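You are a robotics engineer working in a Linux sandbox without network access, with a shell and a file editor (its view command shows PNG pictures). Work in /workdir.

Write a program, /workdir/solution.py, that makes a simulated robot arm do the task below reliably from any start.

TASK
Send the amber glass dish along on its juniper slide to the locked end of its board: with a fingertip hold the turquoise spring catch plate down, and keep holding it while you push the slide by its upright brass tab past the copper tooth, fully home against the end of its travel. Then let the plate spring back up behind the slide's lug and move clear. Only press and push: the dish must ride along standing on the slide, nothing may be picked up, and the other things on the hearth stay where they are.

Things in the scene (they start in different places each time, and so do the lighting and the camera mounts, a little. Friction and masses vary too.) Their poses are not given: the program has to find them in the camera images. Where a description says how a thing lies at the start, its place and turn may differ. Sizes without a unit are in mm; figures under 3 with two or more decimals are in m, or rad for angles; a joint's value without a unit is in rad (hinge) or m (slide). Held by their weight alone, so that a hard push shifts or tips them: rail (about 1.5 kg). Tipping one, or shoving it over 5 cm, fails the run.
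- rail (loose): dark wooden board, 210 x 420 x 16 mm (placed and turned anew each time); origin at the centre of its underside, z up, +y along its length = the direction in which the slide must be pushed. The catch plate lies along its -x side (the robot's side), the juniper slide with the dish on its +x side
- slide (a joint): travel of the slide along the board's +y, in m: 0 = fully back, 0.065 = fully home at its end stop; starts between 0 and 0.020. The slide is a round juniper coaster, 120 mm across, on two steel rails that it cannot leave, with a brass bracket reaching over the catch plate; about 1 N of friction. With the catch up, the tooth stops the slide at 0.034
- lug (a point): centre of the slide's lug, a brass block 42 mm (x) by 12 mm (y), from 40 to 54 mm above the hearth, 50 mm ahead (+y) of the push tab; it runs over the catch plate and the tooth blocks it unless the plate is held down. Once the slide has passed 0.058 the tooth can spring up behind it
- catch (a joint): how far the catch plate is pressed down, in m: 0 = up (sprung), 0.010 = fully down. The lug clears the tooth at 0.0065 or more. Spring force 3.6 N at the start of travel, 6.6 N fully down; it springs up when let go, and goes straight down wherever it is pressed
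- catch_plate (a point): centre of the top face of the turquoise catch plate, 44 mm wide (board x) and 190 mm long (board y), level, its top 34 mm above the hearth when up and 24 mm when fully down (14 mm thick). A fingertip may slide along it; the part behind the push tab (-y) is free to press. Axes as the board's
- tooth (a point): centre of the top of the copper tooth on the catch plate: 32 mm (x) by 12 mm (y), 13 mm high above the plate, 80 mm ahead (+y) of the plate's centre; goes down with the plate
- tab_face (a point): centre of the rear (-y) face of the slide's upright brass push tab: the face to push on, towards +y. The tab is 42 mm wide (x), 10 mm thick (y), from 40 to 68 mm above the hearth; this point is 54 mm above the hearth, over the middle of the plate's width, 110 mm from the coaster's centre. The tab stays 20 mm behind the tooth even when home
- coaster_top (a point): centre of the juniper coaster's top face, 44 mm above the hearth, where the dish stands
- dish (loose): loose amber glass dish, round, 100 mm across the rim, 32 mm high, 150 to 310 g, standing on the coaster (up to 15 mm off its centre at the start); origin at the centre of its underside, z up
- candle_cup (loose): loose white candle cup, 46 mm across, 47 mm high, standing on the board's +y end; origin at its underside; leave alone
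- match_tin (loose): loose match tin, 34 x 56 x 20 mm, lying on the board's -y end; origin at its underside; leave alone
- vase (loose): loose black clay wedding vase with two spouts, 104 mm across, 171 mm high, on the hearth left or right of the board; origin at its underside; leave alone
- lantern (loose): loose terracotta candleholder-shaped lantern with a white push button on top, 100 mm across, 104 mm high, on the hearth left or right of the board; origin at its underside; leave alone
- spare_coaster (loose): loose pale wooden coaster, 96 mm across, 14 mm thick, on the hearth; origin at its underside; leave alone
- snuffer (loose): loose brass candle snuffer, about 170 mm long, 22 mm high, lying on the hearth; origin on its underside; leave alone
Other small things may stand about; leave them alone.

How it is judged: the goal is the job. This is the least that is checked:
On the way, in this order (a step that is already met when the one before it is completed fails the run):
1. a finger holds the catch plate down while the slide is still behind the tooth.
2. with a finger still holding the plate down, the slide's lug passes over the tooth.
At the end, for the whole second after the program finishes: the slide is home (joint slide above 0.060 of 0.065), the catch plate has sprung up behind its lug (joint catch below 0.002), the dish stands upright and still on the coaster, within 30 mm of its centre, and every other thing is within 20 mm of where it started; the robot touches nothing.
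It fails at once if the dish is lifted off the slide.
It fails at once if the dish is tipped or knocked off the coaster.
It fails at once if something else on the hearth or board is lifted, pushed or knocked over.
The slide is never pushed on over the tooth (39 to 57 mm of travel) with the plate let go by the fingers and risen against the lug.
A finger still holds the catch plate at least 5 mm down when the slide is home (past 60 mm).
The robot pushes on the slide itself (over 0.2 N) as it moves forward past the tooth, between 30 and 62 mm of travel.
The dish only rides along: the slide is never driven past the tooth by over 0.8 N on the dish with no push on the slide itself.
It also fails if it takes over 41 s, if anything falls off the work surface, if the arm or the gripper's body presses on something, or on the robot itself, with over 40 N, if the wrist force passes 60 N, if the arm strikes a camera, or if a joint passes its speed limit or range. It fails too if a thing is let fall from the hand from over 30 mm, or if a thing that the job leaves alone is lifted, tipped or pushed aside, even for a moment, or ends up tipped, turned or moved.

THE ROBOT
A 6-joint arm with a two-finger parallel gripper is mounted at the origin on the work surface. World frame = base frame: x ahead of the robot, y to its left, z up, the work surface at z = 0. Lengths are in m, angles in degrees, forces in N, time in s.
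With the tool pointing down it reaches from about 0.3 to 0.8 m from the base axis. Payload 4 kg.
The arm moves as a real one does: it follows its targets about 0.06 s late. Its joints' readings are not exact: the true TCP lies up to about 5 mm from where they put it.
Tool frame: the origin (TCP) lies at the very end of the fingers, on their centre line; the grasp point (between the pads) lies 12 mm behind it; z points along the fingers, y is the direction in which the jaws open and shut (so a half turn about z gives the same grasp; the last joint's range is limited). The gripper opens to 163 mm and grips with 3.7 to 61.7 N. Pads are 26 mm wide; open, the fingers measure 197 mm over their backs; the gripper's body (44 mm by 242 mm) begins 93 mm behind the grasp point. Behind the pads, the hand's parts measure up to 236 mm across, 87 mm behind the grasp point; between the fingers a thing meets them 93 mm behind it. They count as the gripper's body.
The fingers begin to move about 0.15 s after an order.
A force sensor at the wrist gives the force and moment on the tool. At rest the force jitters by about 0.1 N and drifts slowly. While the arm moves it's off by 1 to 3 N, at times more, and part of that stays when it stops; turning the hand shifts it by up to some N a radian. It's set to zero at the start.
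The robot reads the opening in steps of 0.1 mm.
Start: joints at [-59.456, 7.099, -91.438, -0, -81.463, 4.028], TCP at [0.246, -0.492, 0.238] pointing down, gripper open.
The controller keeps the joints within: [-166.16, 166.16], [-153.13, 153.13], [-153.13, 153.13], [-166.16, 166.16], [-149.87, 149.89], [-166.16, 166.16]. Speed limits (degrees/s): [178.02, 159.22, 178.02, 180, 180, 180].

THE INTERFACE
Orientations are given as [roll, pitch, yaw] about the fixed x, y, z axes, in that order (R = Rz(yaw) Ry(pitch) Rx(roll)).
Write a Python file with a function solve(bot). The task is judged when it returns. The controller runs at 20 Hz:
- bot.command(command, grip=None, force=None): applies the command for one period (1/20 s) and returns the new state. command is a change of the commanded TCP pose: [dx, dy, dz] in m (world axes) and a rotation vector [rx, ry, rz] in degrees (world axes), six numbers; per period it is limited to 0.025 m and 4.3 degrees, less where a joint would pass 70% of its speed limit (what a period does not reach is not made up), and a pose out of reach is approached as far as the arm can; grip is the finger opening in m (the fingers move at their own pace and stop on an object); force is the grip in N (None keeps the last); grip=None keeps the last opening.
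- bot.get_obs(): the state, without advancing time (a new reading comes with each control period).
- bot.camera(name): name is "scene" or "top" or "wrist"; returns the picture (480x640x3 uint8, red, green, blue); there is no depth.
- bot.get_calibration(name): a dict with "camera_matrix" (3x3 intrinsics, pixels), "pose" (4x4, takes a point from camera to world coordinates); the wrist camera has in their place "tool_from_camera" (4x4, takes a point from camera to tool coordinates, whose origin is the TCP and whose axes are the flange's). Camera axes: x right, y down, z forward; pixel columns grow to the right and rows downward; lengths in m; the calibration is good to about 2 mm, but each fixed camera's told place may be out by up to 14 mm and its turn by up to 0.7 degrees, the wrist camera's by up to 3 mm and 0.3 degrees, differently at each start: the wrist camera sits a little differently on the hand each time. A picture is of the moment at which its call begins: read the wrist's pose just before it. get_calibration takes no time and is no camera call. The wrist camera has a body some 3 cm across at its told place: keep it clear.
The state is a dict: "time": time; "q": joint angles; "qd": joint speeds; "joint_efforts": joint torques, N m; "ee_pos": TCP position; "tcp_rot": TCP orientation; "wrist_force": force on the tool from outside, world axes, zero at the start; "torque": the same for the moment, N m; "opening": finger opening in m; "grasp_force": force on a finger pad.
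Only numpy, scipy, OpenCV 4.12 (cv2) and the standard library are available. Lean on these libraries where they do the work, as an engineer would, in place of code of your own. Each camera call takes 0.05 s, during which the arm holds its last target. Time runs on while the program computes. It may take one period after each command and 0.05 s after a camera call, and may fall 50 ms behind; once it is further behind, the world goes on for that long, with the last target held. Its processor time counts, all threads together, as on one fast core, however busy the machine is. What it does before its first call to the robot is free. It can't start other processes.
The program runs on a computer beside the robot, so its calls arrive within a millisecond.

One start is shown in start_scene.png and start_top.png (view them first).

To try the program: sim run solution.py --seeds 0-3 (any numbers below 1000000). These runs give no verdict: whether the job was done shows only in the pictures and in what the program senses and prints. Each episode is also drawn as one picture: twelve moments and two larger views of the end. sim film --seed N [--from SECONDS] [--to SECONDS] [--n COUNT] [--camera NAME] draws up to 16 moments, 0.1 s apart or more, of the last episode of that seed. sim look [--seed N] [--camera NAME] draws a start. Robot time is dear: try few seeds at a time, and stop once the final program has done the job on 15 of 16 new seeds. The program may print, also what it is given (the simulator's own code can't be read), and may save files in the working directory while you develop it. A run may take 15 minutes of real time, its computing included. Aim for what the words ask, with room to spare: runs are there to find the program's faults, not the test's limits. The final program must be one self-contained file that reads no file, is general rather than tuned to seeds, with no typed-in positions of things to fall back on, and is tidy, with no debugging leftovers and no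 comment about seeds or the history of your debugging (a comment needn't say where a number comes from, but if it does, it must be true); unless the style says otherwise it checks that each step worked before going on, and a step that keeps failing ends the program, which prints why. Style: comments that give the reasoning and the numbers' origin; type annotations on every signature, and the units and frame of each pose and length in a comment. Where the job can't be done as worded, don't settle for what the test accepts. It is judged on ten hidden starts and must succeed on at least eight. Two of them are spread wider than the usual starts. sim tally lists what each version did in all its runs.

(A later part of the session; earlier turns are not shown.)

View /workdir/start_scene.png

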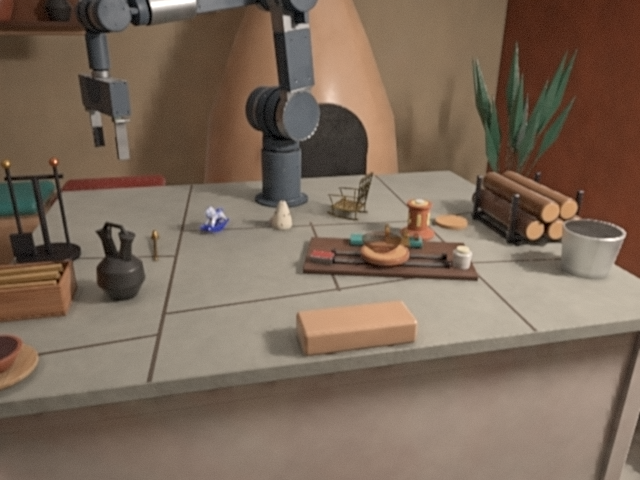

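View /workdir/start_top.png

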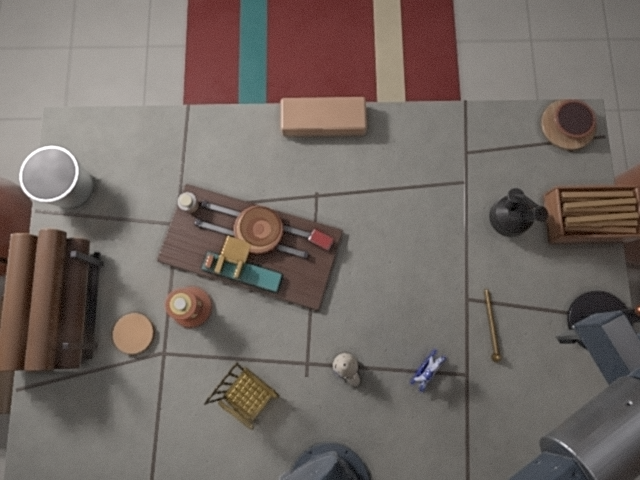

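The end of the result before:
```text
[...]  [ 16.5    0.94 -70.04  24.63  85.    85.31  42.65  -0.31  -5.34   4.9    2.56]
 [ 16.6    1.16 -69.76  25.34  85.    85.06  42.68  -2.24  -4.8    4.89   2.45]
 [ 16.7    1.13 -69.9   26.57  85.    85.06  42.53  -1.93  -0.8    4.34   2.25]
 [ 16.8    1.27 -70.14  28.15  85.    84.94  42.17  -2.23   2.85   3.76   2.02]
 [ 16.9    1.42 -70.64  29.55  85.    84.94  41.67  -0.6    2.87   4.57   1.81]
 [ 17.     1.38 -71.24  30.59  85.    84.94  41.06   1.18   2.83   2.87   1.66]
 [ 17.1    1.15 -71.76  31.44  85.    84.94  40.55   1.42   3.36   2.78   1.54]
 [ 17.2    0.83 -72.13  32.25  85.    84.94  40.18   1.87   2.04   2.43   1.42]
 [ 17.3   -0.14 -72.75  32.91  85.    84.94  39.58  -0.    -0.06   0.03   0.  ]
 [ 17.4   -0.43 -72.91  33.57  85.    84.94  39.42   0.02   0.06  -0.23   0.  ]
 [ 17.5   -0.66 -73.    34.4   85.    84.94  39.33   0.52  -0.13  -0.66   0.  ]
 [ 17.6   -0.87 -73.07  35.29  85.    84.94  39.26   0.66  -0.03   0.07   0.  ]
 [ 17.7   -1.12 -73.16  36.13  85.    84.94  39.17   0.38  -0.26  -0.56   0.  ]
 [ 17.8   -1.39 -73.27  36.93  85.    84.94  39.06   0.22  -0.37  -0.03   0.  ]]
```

```bash
cd /workdir; cat > solution.py <<'E'
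"""Send the slide home past its spring catch: one finger holds, the other pushes.

The hand leans a little, so that only the rear fingertip (the "heel") touches the catch
plate. The heel stays planted while the jaws open, and the back of the front finger (the
"toe") pushes the brass tab. A fingertip gliding along the pressed plate would rub with
nearly the force that it takes to drag the loose board; a planted one cannot drag it away.

Units: m, N, s; angles in degrees. Frames:
  world - the robot's base frame, z up, hearth at z = 0.
  plate - origin on the hearth under the catch plate's centre, axes as the board's
          (+y = direction of push, +x = towards the dish), so z is the same as the world's.
A pose is a 4x4 matrix that takes points from the named frame to the world.
"""
from dataclasses import dataclass
from typing import Any, Callable

import cv2
import numpy as np
from scipy.spatial.transform import Rotation

# Geometry from the task description (m, plate frame).
PLATE_LENGTH = 0.190
PLATE_WIDTH = 0.044
PLATE_TOP = 0.034
TAB_BOTTOM, TAB_TOP = 0.040, 0.068
SLIDE_HOME = 0.065
# The tooth's rear face is at y = 0.074; when home, the 10 mm tab ends 20 mm behind it.
TAB_FACE_HOME = 0.074 - 0.020 - 0.010
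HOME_TOLERANCE = 0.005  # the slide counts as home above 0.060
CATCH_UP_TOLERANCE = 0.002  # the catch counts as up below 0.002

# The hand's stance (m, plate frame).
TIP_THICKNESS = 0.014  # of one finger; the shut tips measure 28 mm in the wrist picture
LEAN = 6.0  # degrees: the front finger clears the plate by 2.5 mm or more, yet meets the tab nearly flat
JAW_AXIS = np.array([0.0, np.cos(np.radians(LEAN)), np.sin(np.radians(LEAN))])  # heel to toe
START_OPENING = 0.010
HEEL_Y = -0.072  # 23 mm from the plate's end, with the toe 13 mm or more behind the tab
TRAVEL_Z = 0.25  # above the vase (171 mm), the tallest loose thing
LOOK_Z = 0.14  # low for detail, yet the fingers do not hide the plate from the wrist camera
CLEAR_Z = TAB_TOP + 0.020  # the fingers may move sideways at this height
REACH_ERROR = 0.010  # allowed for the arm's (5 mm) and the wrist camera's (3 mm, 0.3 degrees) errors
PRESS_DEPTH = 0.0084  # about midway between 6.5 mm (the lug clears) and 10 mm (hard stop)

# Speeds (m/s). They are low because a joint that reverses sticks for about a millimetre,
# and the feedback has to take that up before the heel leaves the 3.5 mm window of depth.
TOUCH_SPEED = 0.005
PRESS_SPEED = 0.008
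PUSH_SPEED = 0.011
SEAT_SPEED = 0.005  # near the end stop: the jaws run on by less than 1 mm once it is felt

# Forces (N). In trials the pad reading was about half the sum of the loads on the two fingers:
# 1.4 on first touching the plate, 2.7 holding it down, 3.3 pushing, over 8 at the end stop.
PAD_TOUCH = 0.7
PAD_HOLDING = (1.8, 4.5)
PAD_BLOCKED = 5.5
WRIST_LIMIT = 25.0  # over twice what the job needs, well under the 60 N allowed
JAW_FORCE = 20.0  # enough to open against the heel's and the slide's friction together

PERIOD = 0.05  # s, the controller's
JAW_LEAD = 2  # periods by which the jaws' orders precede the arm's: they lag 0.15 s, the arm 0.06 s
SERVO_GAIN = 0.3  # share of the heel's error corrected each period; stable with the arm's lag
ATTEMPTS = 2


class StepFailed(Exception):
    """A step did not have the effect that it should have."""


# ---------------------------------------------------------------- frames

def level_pose(centre: np.ndarray, yaw: float) -> np.ndarray:
    """Pose of a level frame on the hearth at centre (x, y in m), turned by yaw degrees."""
    pose = np.eye(4)
    pose[:3, :3] = Rotation.from_euler("z", yaw, degrees=True).as_matrix()
    pose[:2, 3] = centre
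    return pose


def to_world(plate: np.ndarray, point: np.ndarray) -> np.ndarray:
    """World position (m) of a point given in the plate frame (m)."""
    return plate[:3, :3] @ point + plate[:3, 3]


def to_plate(plate: np.ndarray, point: np.ndarray) -> np.ndarray:
    """Plate-frame position (m) of a world point (m)."""
    return plate[:3, :3].T @ (point - plate[:3, 3])


def hand_turn(plate: np.ndarray, lean: float = 0.0) -> Rotation:
    """Tool orientation (world): down, jaws along the board, the +y finger raised by lean degrees.

    The 242 mm wide body then stays over the board, away from the vase and the lantern.
    """
    return Rotation.from_matrix(plate[:3, :3]) * Rotation.from_euler("x", 180 + lean, degrees=True)


# ---------------------------------------------------------------- motion

class Arm:
    """Sends increments to the controller and keeps the commanded TCP pose (world)."""

    def __init__(self, bot: Any) -> None:
        self.bot = bot
        self.state = bot.get_obs()
        self.target = np.array(self.state["ee_pos"], float)  # m, world
        self.turn = Rotation.from_euler("xyz", self.state["tcp_rot"], degrees=True)  # world
        self.grip = START_OPENING  # m, commanded opening

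    def tool_pose(self) -> np.ndarray:
        """Measured pose of the tool frame (m, world)."""
        pose = np.eye(4)
        pose[:3, :3] = Rotation.from_euler("xyz", self.state["tcp_rot"], degrees=True).as_matrix()
        pose[:3, 3] = self.state["ee_pos"]
        return pose

    def step(self, shift: np.ndarray, spin: np.ndarray | None = None) -> None:
        """One period; shift in m, spin a rotation vector in degrees (both world)."""
        spin = np.zeros(3) if spin is None else spin
        self.state = self.bot.command(np.r_[shift, spin], grip=self.grip, force=JAW_FORCE)
        self.target = self.target + shift
        self.turn = Rotation.from_rotvec(spin, degrees=True) * self.turn

    def rest(self, periods: int) -> None:
        """Hold still."""
        for _ in range(periods):
            self.step(np.zeros(3))

    def move(self, goal: np.ndarray, turn: Rotation, speed: float = 0.2) -> None:
        """Eased straight move of the TCP to goal (m, world) at a mean speed in m/s."""
        shift = goal - self.target
        spin = (turn * self.turn.inv()).as_rotvec(degrees=True)
        # At a mean 40 degrees/s the eased peak is 3 degrees a period, within the limit of 4.3.
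        seconds = max(np.linalg.norm(shift) / speed, np.linalg.norm(spin) / 40.0, 0.4)
        t = np.linspace(0.0, 1.0, int(np.ceil(seconds / PERIOD)) + 1)
        for share in np.diff(t * t * (3 - 2 * t)):
            self.step(shift * share, spin * share)
        self.rest(4)
        miss = np.linalg.norm(self.state["ee_pos"] - goal)
        if miss > 0.005:
            raise StepFailed(f"the arm stopped {miss * 1000:.0f} mm from its goal")


# ---------------------------------------------------------------- vision

@dataclass
class Sighting:
    """What one wrist picture tells about the catch and the slide."""

    plate: np.ndarray  # pose (m, world)
    length: float  # m, the plate's apparent length; an error in the camera's height scales it
    travel: float  # m, the slide's joint


class View:
    """One picture, with the intrinsics (pixels) and camera pose (m, world) that go with it."""

    def __init__(self, arm: Arm, name: str) -> None:
        calibration = arm.bot.get_calibration(name)
        self.intrinsics = np.array(calibration["camera_matrix"])
        if name == "wrist":
            arm.state = arm.bot.get_obs()
            self.pose = arm.tool_pose() @ np.array(calibration["tool_from_camera"])
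        else:
            self.pose = np.array(calibration["pose"])
        self.picture = cv2.GaussianBlur(arm.bot.camera(name), (3, 3), 0)

    def turquoise(self, frame: np.ndarray, xs: np.ndarray, ys: np.ndarray) -> np.ndarray:
        """Turquoise mask on a grid at the plate's height: rows xs, columns ys (m, in the frame posed)."""
        grid = np.array([[0, xs[1] - xs[0], xs[0]], [ys[1] - ys[0], 0, ys[0]],
                         [0, 0, PLATE_TOP], [0, 0, 1]])
        homography = self.intrinsics @ (np.linalg.inv(self.pose) @ frame @ grid)[:3]
        flat = cv2.warpPerspective(self.picture, homography, (len(ys), len(xs)),
                                   flags=cv2.WARP_INVERSE_MAP | cv2.INTER_LINEAR)
        red, green, blue = cv2.split(flat.astype(np.float32))
        # Green's lead over red is about +0.2 on the plate, 0 on stone, negative on wood and brass.
        # As a ratio it survives shadows; the 20 keeps noise in near-black pixels out.
        lead = (green - red) / (green + red + 20)
        return ((lead > 0.05) & (blue > red) & (blue < 1.3 * green)).astype(np.uint8)


def plate_cells(mask: np.ndarray, cell: float) -> np.ndarray:
    """The part of a turquoise mask (square cells, cell m wide) that has the plate's outline."""
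    speck = 2 * round(0.0015 / cell) + 1
    mask = cv2.morphologyEx(mask, cv2.MORPH_OPEN, np.ones((speck, speck), np.uint8))
    # The tab and lug cut the plate into pieces: join what lies within 30 mm.
    joined = cv2.distanceTransform(1 - mask, cv2.DIST_L2, 3) < 0.015 / cell
    count, labels = cv2.connectedComponents(joined.astype(np.uint8))
    # Length and width together may be 50 mm out: near home the lug hides the plate's front end.
    best, best_misfit = None, 0.050
    for label in range(1, count):
        piece = (labels == label) & (mask > 0)
        sides = cv2.minAreaRect(cv2.findNonZero(piece.astype(np.uint8)))[1]
        misfit = abs(max(sides) * cell - PLATE_LENGTH) + abs(min(sides) * cell - PLATE_WIDTH)
        if misfit < best_misfit:
            best, best_misfit = piece, misfit
    if best is None:
        raise StepFailed("nothing turquoise has the size of the catch plate")
    return best


def find_plate(view: View) -> np.ndarray:
    """Rough plate pose (m, world) from a fixed camera, searching the arm's reach."""
    cell = 0.002
    xs, ys = np.arange(0.15, 0.85, cell), np.arange(-0.6, 0.6, cell)
    rows, columns = np.nonzero(plate_cells(view.turquoise(np.eye(4), xs, ys), cell))
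    centre, sides, angle = cv2.minAreaRect(np.c_[xs[rows], ys[columns]].astype(np.float32) * 1000)
    centre = np.array(centre) / 1000
    yaw = angle if sides[0] < sides[1] else angle + 90
    # The plate lies on the robot's side of the board, so +x points away from the base.
    if level_pose(centre, yaw)[:2, 0] @ centre < 0:
        yaw += 180
    return level_pose(centre, yaw)


def sight_plate(view: View, rough: np.ndarray, length: float | None) -> Sighting:
    """Measure plate and slide in a wrist picture taken over the rough plate pose (m, world).

    length is the plate's apparent length (m) if it is known from an earlier picture;
    it stands in for the front end, which the lug hides when the slide is home.
    """
    cell = 0.0005
    xs, ys = np.arange(-0.06, 0.06, cell), np.arange(-0.14, 0.14, cell)
    piece = plate_cells(view.turquoise(rough, xs, ys), cell)
    # The camera is on the +x side and sees the plate's +x flank too, so only the -x edge
    # and the two ends outline the top face.
    whole = piece.sum(axis=0) * cell > 0.75 * PLATE_WIDTH
    if whole.sum() * cell < 0.3 * PLATE_LENGTH:
        raise StepFailed("too little of the catch plate's edge is in view")
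    edge = np.c_[xs[piece.argmax(axis=0)], ys][whole] * 1000  # mm suit fitLine's robust loss
    dx, dy, x0, y0 = cv2.fitLine(edge.astype(np.float32), cv2.DIST_HUBER, 0, 0.01, 0.001).ravel()
    on_edge = level_pose(np.array([x0, y0]) / 1000, -np.degrees(np.arctan(dx / dy)))
    rows, columns = np.nonzero(piece)
    along = (np.c_[xs[rows], ys[columns]] - on_edge[:2, 3]) @ on_edge[:2, 1]
    rear, front = np.percentile(along, [0.2, 99.8])
    if length is None:
        length = float(front - rear)
        if abs(length - PLATE_LENGTH) > 0.012:
            raise StepFailed(f"the catch plate looks {length * 1000:.0f} mm long")
    plate = rough @ on_edge @ level_pose(np.array([PLATE_WIDTH / 2, rear + length / 2]), 0.0)
    tab_face = tab_face_y(view, plate) * PLATE_LENGTH / length
    travel = tab_face - TAB_FACE_HOME + SLIDE_HOME
    if not -0.008 < travel < SLIDE_HOME + 0.008:
        raise StepFailed("the brass tab is not seen within the slide's travel")
    return Sighting(plate, length, travel)


def tab_face_y(view: View, plate: np.ndarray) -> float:
    """Apparent y (m, plate frame) of the tab's rear face: where the turquoise first breaks off."""
    cell = 0.0005
    xs, ys = np.arange(-0.012, 0.006, cell), np.arange(HEEL_Y, PLATE_LENGTH / 2, cell)
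    seen = ys[np.argmax(view.turquoise(plate, xs, ys).mean(axis=0) < 0.5)]
    # That outline is the face's lower edge if the camera is behind the tab, else its upper edge.
    _, eye_y, eye_z = to_plate(plate, view.pose[:3, 3])
    edge_z = TAB_BOTTOM if eye_y < seen else TAB_TOP
    return float(eye_y + (seen - eye_y) * (eye_z - edge_z) / (eye_z - PLATE_TOP))


def with_retries(arm: Arm, measure: Callable[[], Any]) -> Any:
    """Repeat a measurement on fresh pictures; the third failure is passed on."""
    for _ in range(2):
        try:
            return measure()
        except StepFailed:
            arm.rest(2)
    return measure()


def survey(arm: Arm, plate: np.ndarray, length: float | None = None) -> Sighting:
    """Go above the plate pose (m, world) and look; length (m) as for sight_plate."""
    arm.move(to_world(plate, np.array([0.0, 0.0, LOOK_Z])), hand_turn(plate))
    arm.rest(4)
    return with_retries(arm, lambda: sight_plate(View(arm, "wrist"), plate, length))


# ---------------------------------------------------------------- contact

class Hand:
    """The leaning hand on the catch plate. All its positions are in m, in the plate frame."""

    def __init__(self, arm: Arm, plate: np.ndarray) -> None:
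        self.arm = arm
        self.plate = plate  # pose (m, world)
        self.goal = np.array([0.0, HEEL_Y, PLATE_TOP + REACH_ERROR])  # where the heel should be
        self.jaw_orders = [0.0] * JAW_LEAD  # m, changes of opening that the arm has yet to follow
        self.wrist_zero = np.zeros(3)  # N, world

    @property
    def pad_force(self) -> float:
        """Finger load (N); unlike the wrist's reading it does not shift when the arm moves."""
        return float(self.arm.state["grasp_force"])

    def tip(self, side: int) -> np.ndarray:
        """Measured outer corner of a fingertip: side -1 is the heel, +1 the toe."""
        reach = side * (self.arm.state["opening"] / 2 + TIP_THICKNESS)
        # The tool's y axis points from toe to heel.
        return to_plate(self.plate, (self.arm.tool_pose() @ [0.0, -reach, 0.0, 1.0])[:3])

    def servo(self, rise: float = 0.0, spread: float = 0.0) -> None:
        """One period in which the heel rises and the jaws open at the given speeds (m/s).

        The TCP follows half of the opening, which keeps the heel on its spot. The arm's
        stiction is too large to trust the commanded pose, so the measured heel is fed back.
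        """
        self.arm.grip += spread * PERIOD
        self.jaw_orders.append(spread * PERIOD)
        self.goal[2] += rise * PERIOD
        correction = np.clip(SERVO_GAIN * (self.goal - self.tip(-1)), -0.0006, 0.0006)
        self.arm.step(self.plate[:3, :3] @ (JAW_AXIS * self.jaw_orders.pop(0) / 2 + correction))

    def hold(self, periods: int) -> None:
        """Keep the heel on its goal."""
        for _ in range(periods):
            self.servo()

    def check_wrist(self) -> None:
        """Give up the step if the hand meets something that it should not."""
        load = np.linalg.norm(self.arm.state["wrist_force"] - self.wrist_zero)
        if load > WRIST_LIMIT:
            raise StepFailed(f"the wrist feels {load:.0f} N")

    def approach(self) -> None:
        """Bring the heel just above the free part of the plate, from straight overhead."""
        self.arm.grip = START_OPENING
        tcp = self.goal + JAW_AXIS * (START_OPENING / 2 + TIP_THICKNESS)
        turn = hand_turn(self.plate, LEAN)
        self.arm.move(to_world(self.plate, np.r_[tcp[:2], CLEAR_Z]), turn)
        for _ in range(20):
            if abs(self.arm.state["opening"] - START_OPENING) < 0.002:
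                break
            self.arm.rest(1)
        else:
            raise StepFailed("the jaws did not close far enough to fit behind the tab")
        self.arm.move(to_world(self.plate, tcp), turn, speed=0.07)
        self.wrist_zero = np.array(self.arm.state["wrist_force"])

    def touch(self) -> float:
        """Lower the heel until it meets the plate; returns its height there."""
        while self.pad_force < PAD_TOUCH:
            if self.goal[2] < PLATE_TOP - 1.5 * REACH_ERROR:
                raise StepFailed("the finger did not meet the catch plate")
            self.servo(rise=-TOUCH_SPEED)
            self.check_wrist()
        self.goal = self.tip(-1)
        return float(self.goal[2])

    def press(self, top: float) -> None:
        """Press the plate down from the heel height top, at which it is fully up."""
        while self.goal[2] - PRESS_SPEED * PERIOD > top - PRESS_DEPTH:
            self.servo(rise=-PRESS_SPEED)
            self.check_wrist()
        self.goal[2] = top - PRESS_DEPTH
        self.hold(10)
        depth = top - self.tip(-1)[2]
        if abs(depth - PRESS_DEPTH) > 0.001 or not PAD_HOLDING[0] < self.pad_force < PAD_HOLDING[1]:
            raise StepFailed(f"the plate does not give like its spring: {depth * 1000:.1f} mm down "
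                             f"with {self.pad_force:.1f} N on the pad")
        print(f"catch held {depth * 1000:.1f} mm down")

    def push(self, top: float) -> None:
        """Open the jaws until the toe has the slide against its end stop; top as for press."""
        depths = []
        while True:
            to_go = TAB_FACE_HOME - self.tip(+1)[1]
            near_home = to_go < REACH_ERROR
            if self.pad_force > PAD_BLOCKED:
                if near_home:
                    break
                # A brief bottoming of the plate passes; a blocked slide does not.
                self.hold(12)
                if self.pad_force > PAD_BLOCKED:
                    raise StepFailed(f"the slide is blocked {to_go * 1000:.0f} mm short of home")
            if to_go < -REACH_ERROR or self.arm.grip - self.arm.state["opening"] > 0.010:
                raise StepFailed("the slide's end stop was not felt")
            depths.append(top - self.tip(-1)[2])
            # Never push on with the plate rising: wait for the servo to get the depth back.
            if depths[-1] < PRESS_DEPTH - 0.001 or self.pad_force < PAD_HOLDING[0]:
                self.hold(8)
                if self.pad_force < PAD_HOLDING[0] or top - self.tip(-1)[2] < PRESS_DEPTH - 0.001:
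                    raise StepFailed("the finger lost its hold on the catch plate")
            self.servo(spread=SEAT_SPEED if near_home else PUSH_SPEED)
            self.check_wrist()
        self.hold(4)
        print(f"end stop felt {-to_go * 1000:+.1f} mm from where it was expected; catch kept "
              f"{min(depths) * 1000:.1f} to {max(depths) * 1000:.1f} mm down")

    def release(self) -> float:
        """Take the toe off the tab, let the plate up and rise clear.

        Returns the last heel height at which the plate still pressed on the finger.
        """
        # The leaning toe is tucked about 1 mm under the tab: draw it back 5 mm before lifting.
        for _ in range(round(0.005 / (PUSH_SPEED * PERIOD))):
            self.servo(spread=-PUSH_SPEED)
        self.hold(5)
        followed_to = self.tip(-1)[2]
        while self.goal[2] < PLATE_TOP + REACH_ERROR:
            self.servo(rise=PRESS_SPEED if self.pad_force > PAD_TOUCH else 2 * PRESS_SPEED)
            if self.pad_force > PAD_TOUCH:
                followed_to = self.tip(-1)[2]
        self.arm.move(np.r_[self.arm.target[:2], CLEAR_Z], self.arm.turn, speed=0.08)
        return float(followed_to)


# ---------------------------------------------------------------- the job

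def send_slide_home(arm: Arm) -> None:
    """Find the board, then press, push and release until the slide is seen locked at home."""
    rough = with_retries(arm, lambda: find_plate(View(arm, "top")))
    arm.move(to_world(rough, np.array([0.0, 0.0, TRAVEL_Z])), hand_turn(rough))
    first = seen = survey(arm, rough)
    print(f"slide starts at {first.travel * 1000:.1f} mm")
    # Heel height (m) of the plate when up. The highest touch counts, because on a
    # second attempt the lug may be keeping the plate down.
    top = 0.0
    for _ in range(ATTEMPTS):
        hand = Hand(arm, seen.plate)
        hand.approach()
        try:
            top = max(top, hand.touch())
            hand.press(top)
            hand.push(top)
        except StepFailed as failure:
            print(f"letting go: {failure}")
        still_down = top - hand.release()
        # The same viewpoint as before, so that the camera's errors cancel in the comparison.
        seen = survey(arm, rough, first.length)
        shift = np.linalg.norm(seen.plate[:2, 3] - first.plate[:2, 3])
        print(f"slide at {seen.travel * 1000:.1f} mm, catch back to {still_down * 1000:.1f} mm, "
              f"board moved {shift * 1000:.1f} mm")
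        if seen.travel > SLIDE_HOME - HOME_TOLERANCE and still_down < CATCH_UP_TOLERANCE:
            return
    raise StepFailed(f"the slide is not locked at home after {ATTEMPTS} attempts")


def solve(bot: Any) -> None:
    """Do the job, or print why it was given up."""
    try:
        send_slide_home(Arm(bot))
    except StepFailed as failure:
        print(f"stopped: {failure}")
    else:
        print("done: the slide is home and the catch is up")
E
sim run solution.py --seeds 0-3
```

```text
seed 0: ran (23.1 s)
  peaks (forces smoothed over 0.04 s; joint_speed as a share of its limit): {'wrist_N': 8.16, 'joint_speed': 0.25}
  printed:
    slide starts at 15.1 mm
    catch held 9.1 mm down
    end stop felt -0.0 mm from where it was expected; catch kept 7.5 to 9.1 mm down
    slide at 66.5 mm, catch back to -0.0 mm, board moved 0.8 mm
    done: the slide is home and the catch is up
seed 1: ran (22.85 s)
  peaks (forces smoothed over 0.04 s; joint_speed as a share of its limit): {'wrist_N': 8.32, 'joint_speed': 0.24}
  printed:
    slide starts at 5.8 mm
    catch held 8.9 mm down
    end stop felt -3.2 mm from where it was expected; catch kept 7.8 to 9.2 mm down
    slide at 66.4 mm, catch back to 0.3 mm, board moved 0.7 mm
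    done: the slide is home and the catch is up
seed 2: ran (23.85 s)
  peaks (forces smoothed over 0.04 s; joint_speed as a share of its limit): {'wrist_N': 8.9, 'joint_speed': 0.26}
  printed:
    slide starts at 11.6 mm
    catch held 8.7 mm down
    end stop felt +0.6 mm from where it was expected; catch kept 8.2 to 9.3 mm down
    slide at 66.3 mm, catch back to -0.1 mm, board moved 1.3 mm
    done: the slide is home and the catch is up
seed 3: ran (23.1 s)
  peaks (forces smoothed over 0.04 s; joint_speed as a share of its limit): {'wrist_N': 8.15, 'joint_speed': 0.21}
  printed:
    slide starts at 1.3 mm
    catch held 8.9 mm down
    end stop felt -0.3 mm from where it was expected; catch kept 7.3 to 9.1 mm down
    slide at 69.2 mm, catch back to -0.0 mm, board moved 1.2 mm
    done: the slide is home and the catch is up
seed 0 drawn, picture: /workdir/pics/film_7_0.png
seed 1 drawn, picture: /workdir/pics/film_7_1.png
seed 2 drawn, picture: /workdir/pics/film_7_2.png
seed 3 drawn, picture: /workdir/pics/film_7_3.png
4 run
```

View /workdir/pics/film_7_3.png

```bash
cd /workdir; sim film --seed 3 --from 7 --to 21 --n 12 --camera wrist
```

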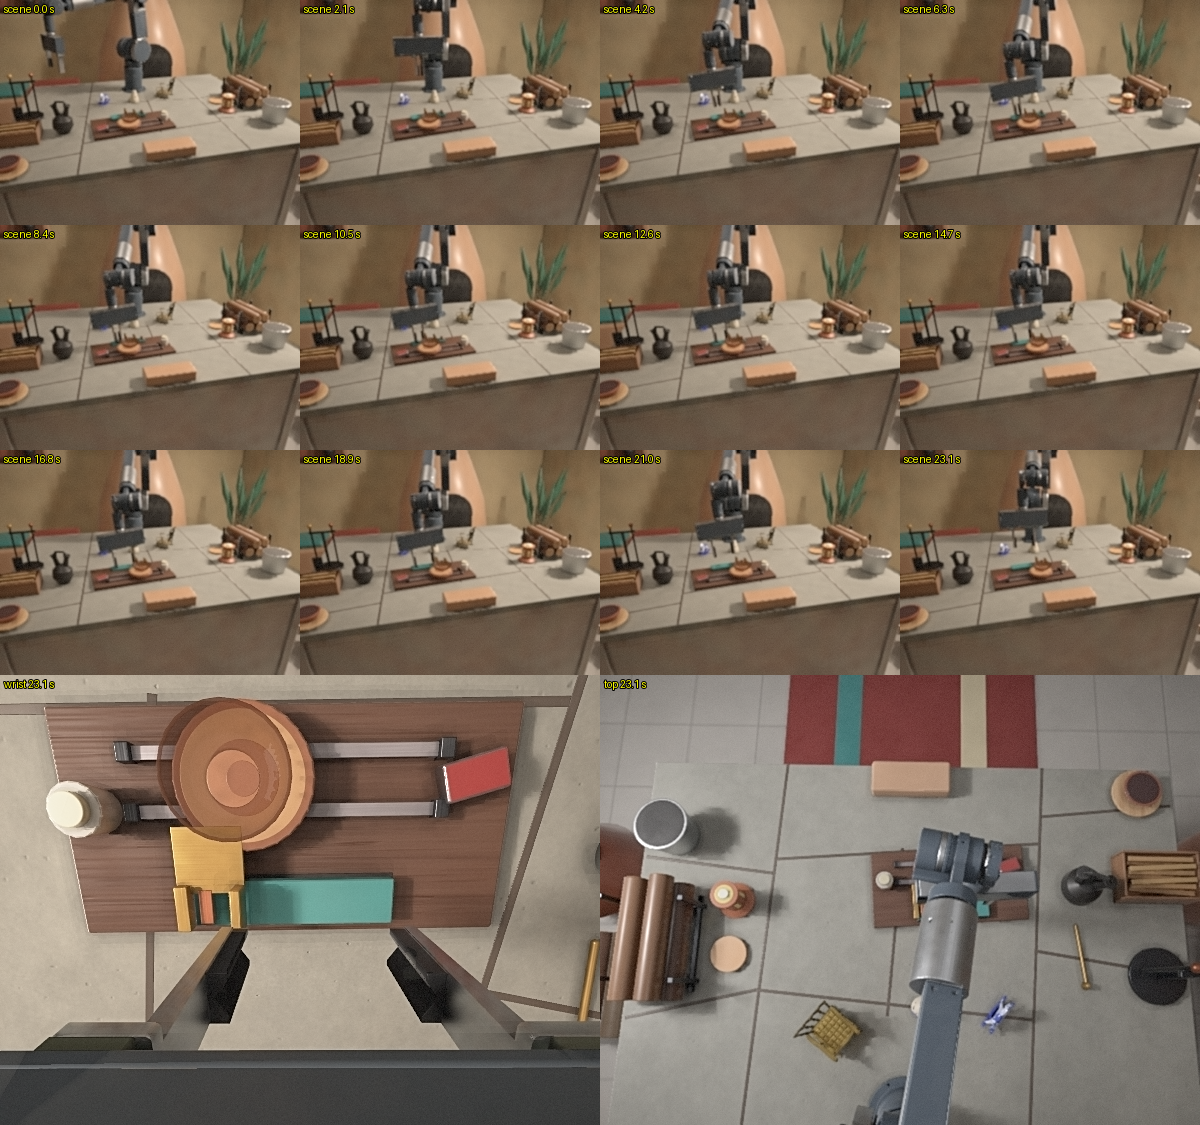

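```text
picture: /workdir/pics/part_0_3.png
```

View /workdir/pics/part_0_3.png

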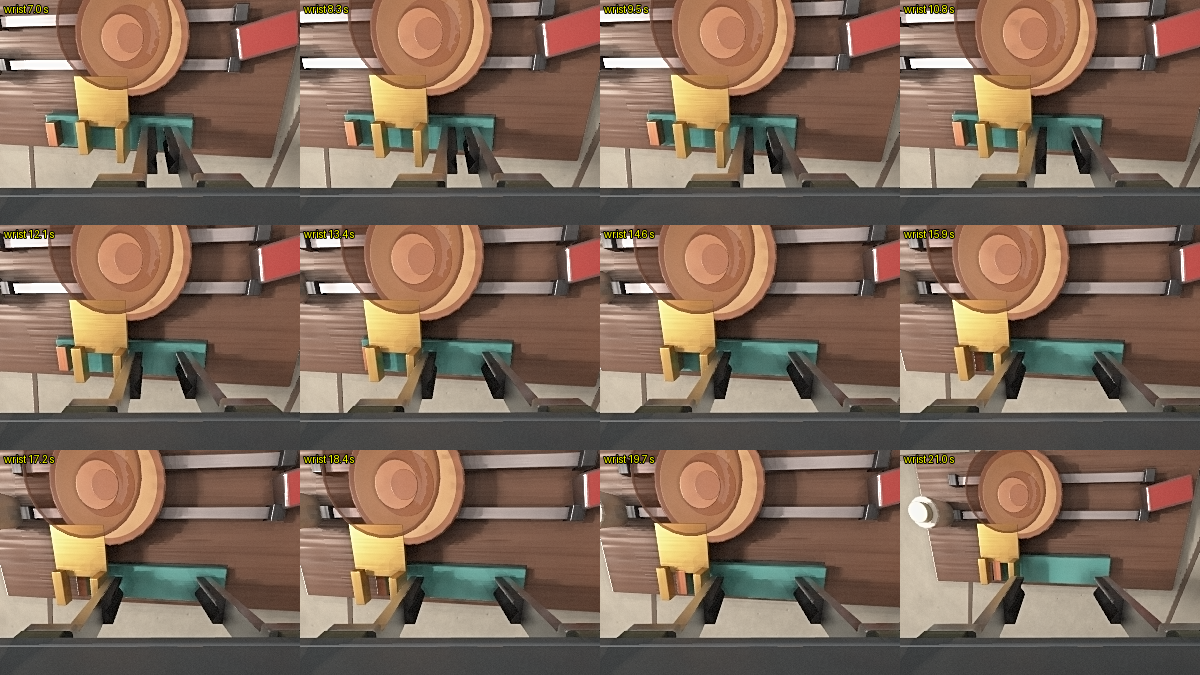

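```bash
cd /workdir; cat > hook.py <<'E'

import pickle,time
_solve=solve;_servo=Hand.servo;_sight=sight_plate;LOG=[];VS=[]
def servo(self,rise=0.,spread=0.):
    _servo(self,rise,spread);a=self.arm
    LOG.append(np.r_[a.state['time'],self.tip(-1)*1e3,self.goal[2]*1e3,to_plate(self.plate,a.target)[2]*1e3,self.tip(1)[1]*1e3,self.plate[:3,:3].T@(a.state['wrist_force']-self.wrist_zero),self.pad_force])
Hand.servo=servo
def sight_plate(v,r,l):
    VS.append((v.picture,v.pose,v.intrinsics,r,l));return _sight(v,r,l)
def solve(bot):
    _solve(bot);pickle.dump((np.array(LOG),VS),open('d/r_%d.pk'%abs(VS[0][3][1,3]*1e4),'wb'))
E
cat solution.py hook.py > ex.py; sim run ex.py --seeds 3; ls d; python3 -c "
import pickle,glob,numpy as np
L,V=pickle.load(open(glob.glob('d/r_*')[0],'rb'))
np.set_printoptions(precision=2,suppress=True,linewidth=150,threshold=100000);print(L[30::2])"
```

```text
seed 3: ran (23.1 s)
  peaks (forces smoothed over 0.04 s; joint_speed as a share of its limit): {'wrist_N': 8.15, 'joint_speed': 0.21}
  printed:
    slide starts at 1.3 mm
    catch held 8.9 mm down
    end stop felt -0.3 mm from where it was expected; catch kept 7.3 to 9.1 mm down
    slide at 69.2 mm, catch back to -0.0 mm, board moved 1.2 mm
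    done: the slide is home and the catch is up
seed 3 drawn, picture: /workdir/pics/film_8_3.png
1 run
end.png
ex.pk
log.pk
r_1316.pk
[[  6.55  -1.31 -71.26  36.18  36.25  37.74 -33.42  -0.19   0.11  -0.22   0.  ]
 [  6.65  -1.2  -71.31  36.13  35.75  37.56 -33.48   0.33   0.14   0.36   0.  ]
 [  6.75  -1.03 -71.39  36.11  35.25  37.12 -33.56   0.42   0.53   0.49   0.  ]
 [  6.85   0.08 -72.23  35.94  34.75  36.38 -34.39  -0.12   0.01  -0.08   0.  ]
 [  6.95   0.89 -72.91  35.06  34.25  35.55 -35.08   0.11   0.1   -0.1    0.  ]
 [  7.05   1.2  -73.09  34.52  33.75  34.98 -35.26   0.34  -0.12   0.43   0.  ]
 [  7.15   1.55 -73.28  34.34  33.25  34.29 -35.44   0.73  -0.31  -0.12   0.  ]
 [  7.25  -0.07 -72.64  32.63  32.75  33.62 -34.8    0.58  -0.17  -0.08   0.  ]
 [  7.35  -0.97 -72.31  31.96  31.59  33.46 -34.47   2.09  -1.17   2.76   1.46]
 [  7.45  -0.93 -72.29  32.33  30.79  32.8  -34.45   1.09  -1.45   3.03   1.42]
 [  7.55  -0.86 -72.33  32.29  29.99  31.61 -34.49  -0.11  -0.58   2.66   1.43]
 [  7.65  -0.79 -72.31  31.76  29.19  30.41 -34.48  -1.38  -1.22   3.4    1.53]
 [  7.75  -0.82 -72.31  30.14  28.39  29.21 -34.47  -0.98  -1.22   3.63   1.78]
 [  7.85  -0.83 -72.27  28.28  27.59  28.14 -34.43  -0.94  -2.96   4.32   2.05]
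 [  7.95  -0.81 -72.18  26.92  26.79  27.59 -34.34  -1.18  -4.27   4.81   2.24]
 [  8.05  -0.8  -72.09  26.32  25.99  27.27 -34.26  -0.77  -4.9    4.88   2.32]
 [  8.15  -0.79 -72.04  25.96  25.19  26.76 -34.2   -0.99  -5.     5.     2.38]
 [  8.25  -0.79 -72.05  25.3   24.39  26.02 -34.21  -1.04  -4.44   4.94   2.48]
 [  8.35  -0.81 -72.06  24.34  23.59  25.25 -34.23  -0.36  -4.55   5.49   2.62]
 [  8.45  -0.83 -72.07  23.48  23.59  24.94 -34.23  -0.22  -4.46   5.52   2.74]
 [  8.55  -0.87 -72.06  23.12  23.59  25.08 -34.22   0.33  -4.85   5.42   2.79]
 [  8.65  -0.87 -72.05  23.11  23.59  25.37 -34.22   0.35  -4.64   5.7    2.79]
 [  8.75  -0.87 -72.06  23.11  23.59  25.66 -34.22   0.39  -4.67   5.53   2.79]
 [  8.85  -0.86 -72.05  23.1   23.59  25.94 -34.22   0.24  -4.78   5.57   2.79]
 [  8.95  -0.84 -72.07  23.13  23.59  26.26 -34.23  -0.4   -4.27   5.7    2.79]
 [  9.05  -0.82 -72.18  23.06  23.59  26.61 -33.48  -0.45  -0.77   5.35   2.79]
 [  9.15  -0.86 -72.2   22.98  23.59  26.99 -32.52   0.41   0.46   5.79   2.8 ]
 [  9.25  -0.87 -72.23  22.92  23.59  27.42 -31.44   0.2    1.19   5.97   2.81]
 [  9.35  -0.86 -72.23  22.86  23.59  27.89 -30.33   0.07   0.91   5.84   2.82]
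 [  9.45  -0.87 -72.19  22.85  23.59  28.39 -29.31   0.44   0.77   5.98   2.82]
 [  9.55  -0.85 -72.21  23.13  23.59  28.86 -28.22   0.16   1.45   6.     2.77]
 [  9.65  -0.81 -72.24  23.57  23.59  29.12 -27.15  -0.69   2.03   5.44   2.7 ]
 [  9.75  -0.74 -72.27  23.81  23.59  29.14 -26.06  -1.33   2.78   5.9    2.67]
 [  9.85  -0.67 -72.31  23.85  23.59  29.05 -24.99  -2.71   3.48   5.67   2.67]
 [  9.95  -0.52 -72.48  23.88  23.59  28.95 -24.06  -3.25   3.6    5.63   2.66]
 [ 10.05  -0.25 -72.65  24.07  23.59  28.81 -23.24  -3.55   3.27   5.11   2.62]
 [ 10.15  -0.22 -72.72  24.2   23.59  28.54 -22.2   -2.19   2.13   5.16   2.61]
 [ 10.25  -0.31 -72.68  24.23  23.59  28.23 -21.06  -0.24   0.65   5.16   2.61]
 [ 10.35  -0.34 -72.68  24.08  23.59  27.91 -19.94  -0.14   0.2    5.28   2.64]
 [ 10.45  -0.34 -72.71  23.84  23.59  27.72 -18.85   0.09  -0.4    6.03   3.21]
 [ 10.55  -0.36 -72.69  23.73  23.59  27.65 -17.73   0.82  -0.99   5.85   3.28]
 [ 10.65  -0.38 -72.68  23.68  23.59  27.63 -16.6    1.21  -1.69   4.48   3.32]
 [ 10.75  -0.45 -72.68  23.75  23.59  27.63 -15.5    2.76  -2.02   3.83   3.33]
 [ 10.85  -0.5  -72.69  24.24  23.59  27.53 -14.4    3.62  -1.7    3.82   3.26]
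 [ 10.95  -0.51 -72.7   24.68  23.59  27.11 -13.29   3.48  -1.59   3.88   3.2 ]
 [ 11.05  -0.52 -72.64  24.52  23.59  26.52 -12.24   3.75  -1.85   6.24   3.12]
 [ 11.15  -0.52 -72.64  24.1   23.59  26.02 -11.5    3.8   -2.16   6.09   3.08]
 [ 11.25  -0.54 -72.66  23.87  23.59  25.75 -11.4    3.68  -1.6    6.24   3.14]
 [ 11.35  -0.54 -72.64  23.7   23.59  25.61 -11.37   3.93  -2.35   6.16   3.16]
 [ 11.45  -0.55 -72.62  23.54  23.59  25.56 -11.35   4.03  -2.89   6.19   3.19]
 [ 11.55  -0.56 -72.6   23.46  23.59  25.67 -10.96   4.43  -4.09   5.86   3.31]
 [ 11.65  -0.66 -72.48  23.46  23.59  25.8   -9.85   4.47  -4.36   4.37   3.39]
 [ 11.75  -0.84 -72.34  23.46  23.59  25.93  -8.61   4.42  -4.78   3.87   3.43]
 [ 11.85  -0.87 -72.34  23.49  23.59  26.06  -7.49   3.53  -4.12   4.06   3.41]
 [ 11.95  -0.85 -72.35  23.46  23.59  26.18  -6.4    3.58  -3.8    4.19   3.38]
 [ 12.05  -0.84 -72.35  23.44  23.59  26.32  -5.29   2.9   -4.12   4.13   3.4 ]
 [ 12.15  -0.81 -72.37  23.48  23.59  26.46  -4.2    2.47  -3.82   4.43   3.4 ]
 [ 12.25  -0.8  -72.38  23.54  23.59  26.57  -3.1    2.68  -3.79   4.31   3.38]
 [ 12.35  -0.81 -72.32  23.66  23.59  26.64  -2.05   3.02  -3.79   4.26   3.35]
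 [ 12.45  -0.81 -72.33  23.73  23.59  26.64  -0.95   3.05  -3.9    4.22   3.34]
 [ 12.55  -0.81 -72.35  23.66  23.59  26.63   0.14   2.7   -3.6    4.65   3.35]
 [ 12.65  -0.81 -72.36  23.58  23.59  26.65   1.23   3.01  -3.41   4.48   3.36]
 [ 12.75  -0.81 -72.38  23.54  23.59  26.72   2.33   3.2   -3.66   4.23   3.36]
 [ 12.85  -0.82 -72.39  23.55  23.59  26.8    3.42   2.94  -3.11   4.05   3.38]
 [ 12.95  -0.81 -72.41  23.57  23.59  26.88   4.52   3.12  -2.57   4.07   3.38]
 [ 13.05  -0.8  -72.36  23.57  23.59  26.95   5.55   2.81  -2.5    4.2    3.37]
 [ 13.15  -0.79 -72.39  23.56  23.59  27.02   6.63   2.47  -2.2    4.24   3.38]
 [ 13.25  -0.77 -72.41  23.56  23.59  27.09   7.73   2.04  -2.07   4.32   3.38]
 [ 13.35  -0.76 -72.42  23.57  23.59  27.16   8.82   1.94  -1.93   4.72   3.38]
 [ 13.45  -0.75 -72.43  23.58  23.59  27.23   9.92   1.8   -1.39   4.25   3.38]
 [ 13.55  -0.74 -72.45  23.6   23.59  27.29  11.01   1.57  -1.19   4.14   3.37]
 [ 13.65  -0.74 -72.4   23.62  23.59  27.34  12.04   2.12  -1.     4.05   3.37]
 [ 13.75  -0.74 -72.41  23.63  23.59  27.38  13.14   1.45  -1.29   4.66   3.37]
 [ 13.85  -0.74 -72.42  23.62  23.59  27.41  14.24   1.57  -1.38   4.36   3.37]
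 [ 13.95  -0.74 -72.43  23.63  23.59  27.44  15.35   1.72  -0.85   4.45   3.37]
 [ 14.05  -0.75 -72.44  23.63  23.59  27.47  16.45   1.59  -0.9    4.57   3.37]
 [ 14.15  -0.75 -72.44  23.63  23.59  27.5   17.56   1.71  -1.26   4.42   3.37]
 [ 14.25  -0.73 -72.45  23.59  23.59  27.54  18.65   1.43  -0.78   4.44   3.34]
 [ 14.35  -0.72 -72.47  23.48  23.59  27.61  19.75   1.3   -1.09   4.57   3.36]
 [ 14.45  -0.7  -72.42  23.46  23.59  27.74  20.78   0.64  -0.68   4.15   3.39]
 [ 14.55  -0.67 -72.44  23.52  23.59  27.87  21.87   0.26  -0.58   4.1    3.39]
 [ 14.65  -0.65 -72.46  23.6   23.59  27.95  22.97  -0.05  -0.67   4.1    3.37]
 [ 14.75  -0.62 -72.46  23.62  23.59  28.    24.07  -0.33   0.27   4.18   3.35]
 [ 14.85  -0.62 -72.48  23.61  23.59  28.04  25.17  -0.79  -0.37   4.44   3.35]
 [ 14.95  -0.6  -72.49  23.63  23.59  28.08  26.26  -0.47   0.14   4.23   3.35]
 [ 15.05  -0.59 -72.5   23.63  23.59  28.11  27.36  -0.97  -0.46   4.12   3.35]
 [ 15.15  -0.6  -72.45  23.63  23.59  28.15  28.4   -0.31   0.11   4.6    3.34]
 [ 15.25  -0.6  -72.46  23.64  23.59  28.17  29.51  -0.56   0.16   4.39   3.35]
 [ 15.35  -0.6  -72.47  23.64  23.59  28.2   30.6   -0.17   0.18   4.17   3.35]
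 [ 15.45  -0.61 -72.48  23.63  23.59  28.23  31.71  -0.39  -0.03   4.45   3.34]
 [ 15.55  -0.61 -72.49  23.63  23.59  28.26  32.81   0.44  -0.14   3.91   3.35]
 [ 15.65  -0.62 -72.49  23.63  23.59  28.3   33.92   0.94   0.03   4.55   3.35]
 [ 15.75  -0.64 -72.5   23.62  23.59  28.33  35.02   0.92  -0.4    4.39   3.35]
 [ 15.85  -0.65 -72.51  23.61  23.59  28.35  36.12   0.95  -0.23   4.27   3.34]
 [ 15.95  -0.65 -72.47  23.61  23.59  28.36  36.78   0.98  -0.9    4.6    3.21]
 [ 16.05  -0.66 -72.45  23.57  23.59  28.38  37.29   0.83  -1.26   4.24   3.23]
 [ 16.15  -0.67 -72.43  23.53  23.59  28.42  37.8    1.15  -1.7    4.38   3.24]
 [ 16.25  -0.68 -72.43  23.57  23.59  28.47  38.3    1.35  -1.85   4.6    3.31]
 [ 16.35  -0.69 -72.41  23.6   23.59  28.5   38.81   1.55  -2.25   4.34   3.27]
 [ 16.45  -0.69 -72.4   23.61  23.59  28.52  39.31   1.54  -2.66   4.56   3.27]
 [ 16.55  -0.7  -72.37  23.59  23.59  28.53  39.84   1.59  -3.47   4.42   3.22]
 [ 16.65  -0.7  -72.37  23.56  23.59  28.56  40.33   1.29  -3.47   4.65   3.22]
 [ 16.75  -0.71 -72.36  23.54  23.59  28.6   40.82   1.83  -3.47   4.37   3.3 ]
 [ 16.85  -0.71 -72.42  23.53  23.59  28.66  41.39   1.68  -3.41   4.18   3.28]
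 [ 16.95  -0.71 -72.42  23.54  23.59  28.72  41.88   1.43  -3.29   4.5    3.29]
 [ 17.05  -0.7  -72.41  23.57  23.59  28.77  42.38   1.57  -3.49   4.55   3.3 ]
 [ 17.15  -0.7  -72.41  23.59  23.59  28.8   42.88   1.87  -3.72   4.37   3.29]
 [ 17.25  -0.71 -72.4   23.59  23.59  28.83  43.38   1.79  -3.81   4.36   3.27]
 [ 17.35  -0.76 -72.42  23.57  23.59  28.85  43.73   2.43  -5.     3.24   6.81]
 [ 17.45  -0.87 -72.43  23.51  23.59  28.9   44.09   1.4   -6.01   3.41   8.17]
 [ 17.55  -0.92 -72.51  23.48  23.59  28.95  44.37   0.61  -6.21   3.35   8.41]
 [ 17.65  -0.93 -72.51  23.47  23.59  29.02  44.37   0.8   -6.45   3.36   8.66]
 [ 17.75  -0.92 -72.4   23.5   23.59  29.03  44.24   0.33  -6.63   3.93   5.89]
 [ 17.85  -0.92 -71.94  23.54  23.59  29.02  43.83  -0.06  -4.91   5.83   2.71]
 [ 17.95  -0.87 -71.39  23.6   23.59  28.98  43.27  -0.47  -4.97   5.54   2.7 ]
 [ 18.05  -0.8  -70.9   23.64  23.59  28.91  42.78  -0.68  -5.04   5.53   2.7 ]
 [ 18.15  -0.74 -70.84  23.56  23.59  28.85  41.72  -0.79  -2.38   5.83   2.7 ]
 [ 18.25  -0.77 -70.89  23.3   23.59  28.91  41.29  -0.16   0.97   5.64   2.73]
 [ 18.35  -0.8  -71.02  23.24  24.39  29.47  41.15   0.31   4.33   5.88   2.73]
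 [ 18.45  -0.8  -71.25  23.75  25.19  30.46  40.78   0.36   5.17   5.39   2.65]
 [ 18.55  -0.8  -71.87  24.43  25.99  31.59  40.16   0.8    4.91   4.97   2.55]
 [ 18.65  -0.84 -72.26  25.02  26.79  32.77  39.76   0.9    4.54   5.03   2.46]
 [ 18.75  -0.88 -72.78  25.77  27.59  33.97  39.24   0.14   4.72   4.38   2.34]
 [ 18.85  -0.62 -73.91  27.21  28.39  35.16  38.11  -1.24   3.72   4.32   2.12]
 [ 18.95  -0.21 -74.72  28.95  29.19  35.97  37.31  -0.98   3.43   4.02   1.86]
 [ 19.05   0.23 -75.47  30.69  29.99  36.21  36.71  -1.53   2.63   3.28   1.6 ]
 [ 19.15   0.72 -75.95  32.22  30.79  35.91  36.25  -1.25   1.82   2.54   1.39]
 [ 19.25  -0.15 -75.81  32.27  31.99  35.43  36.39   1.33  -1.4    2.53   1.04]
 [ 19.35  -1.   -74.78  31.6   32.79  35.74  37.44   0.84  -2.85   3.25   1.51]
 [ 19.45  -1.44 -72.86  31.62  33.59  36.81  39.35  -0.51  -2.73   3.     1.49]
 [ 19.55  -0.88 -71.59  32.34  34.39  38.01  40.62   1.05  -1.2    1.42   0.66]
 [ 19.65  -1.68 -70.81  32.6   35.99  39.21  41.39   0.55  -0.18   0.56   0.  ]
 [ 19.75  -2.49 -70.45  32.8   37.59  40.41  41.73   0.04  -0.08   0.24   0.  ]
 [ 19.85  -0.77 -70.96  34.93  39.19  41.61  41.23   0.75  -0.66  -0.25   0.  ]
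 [ 19.95   1.85 -72.06  37.69  40.79  42.81  40.14  -0.27  -0.11   0.46   0.  ]
 [ 20.05   1.27 -73.01  38.27  42.39  44.01  39.18  -0.05   0.09   0.09   0.  ]
 [ 20.15   0.91 -73.83  40.03  43.99  45.21  38.37  -0.29  -0.71  -0.26   0.  ]]
```

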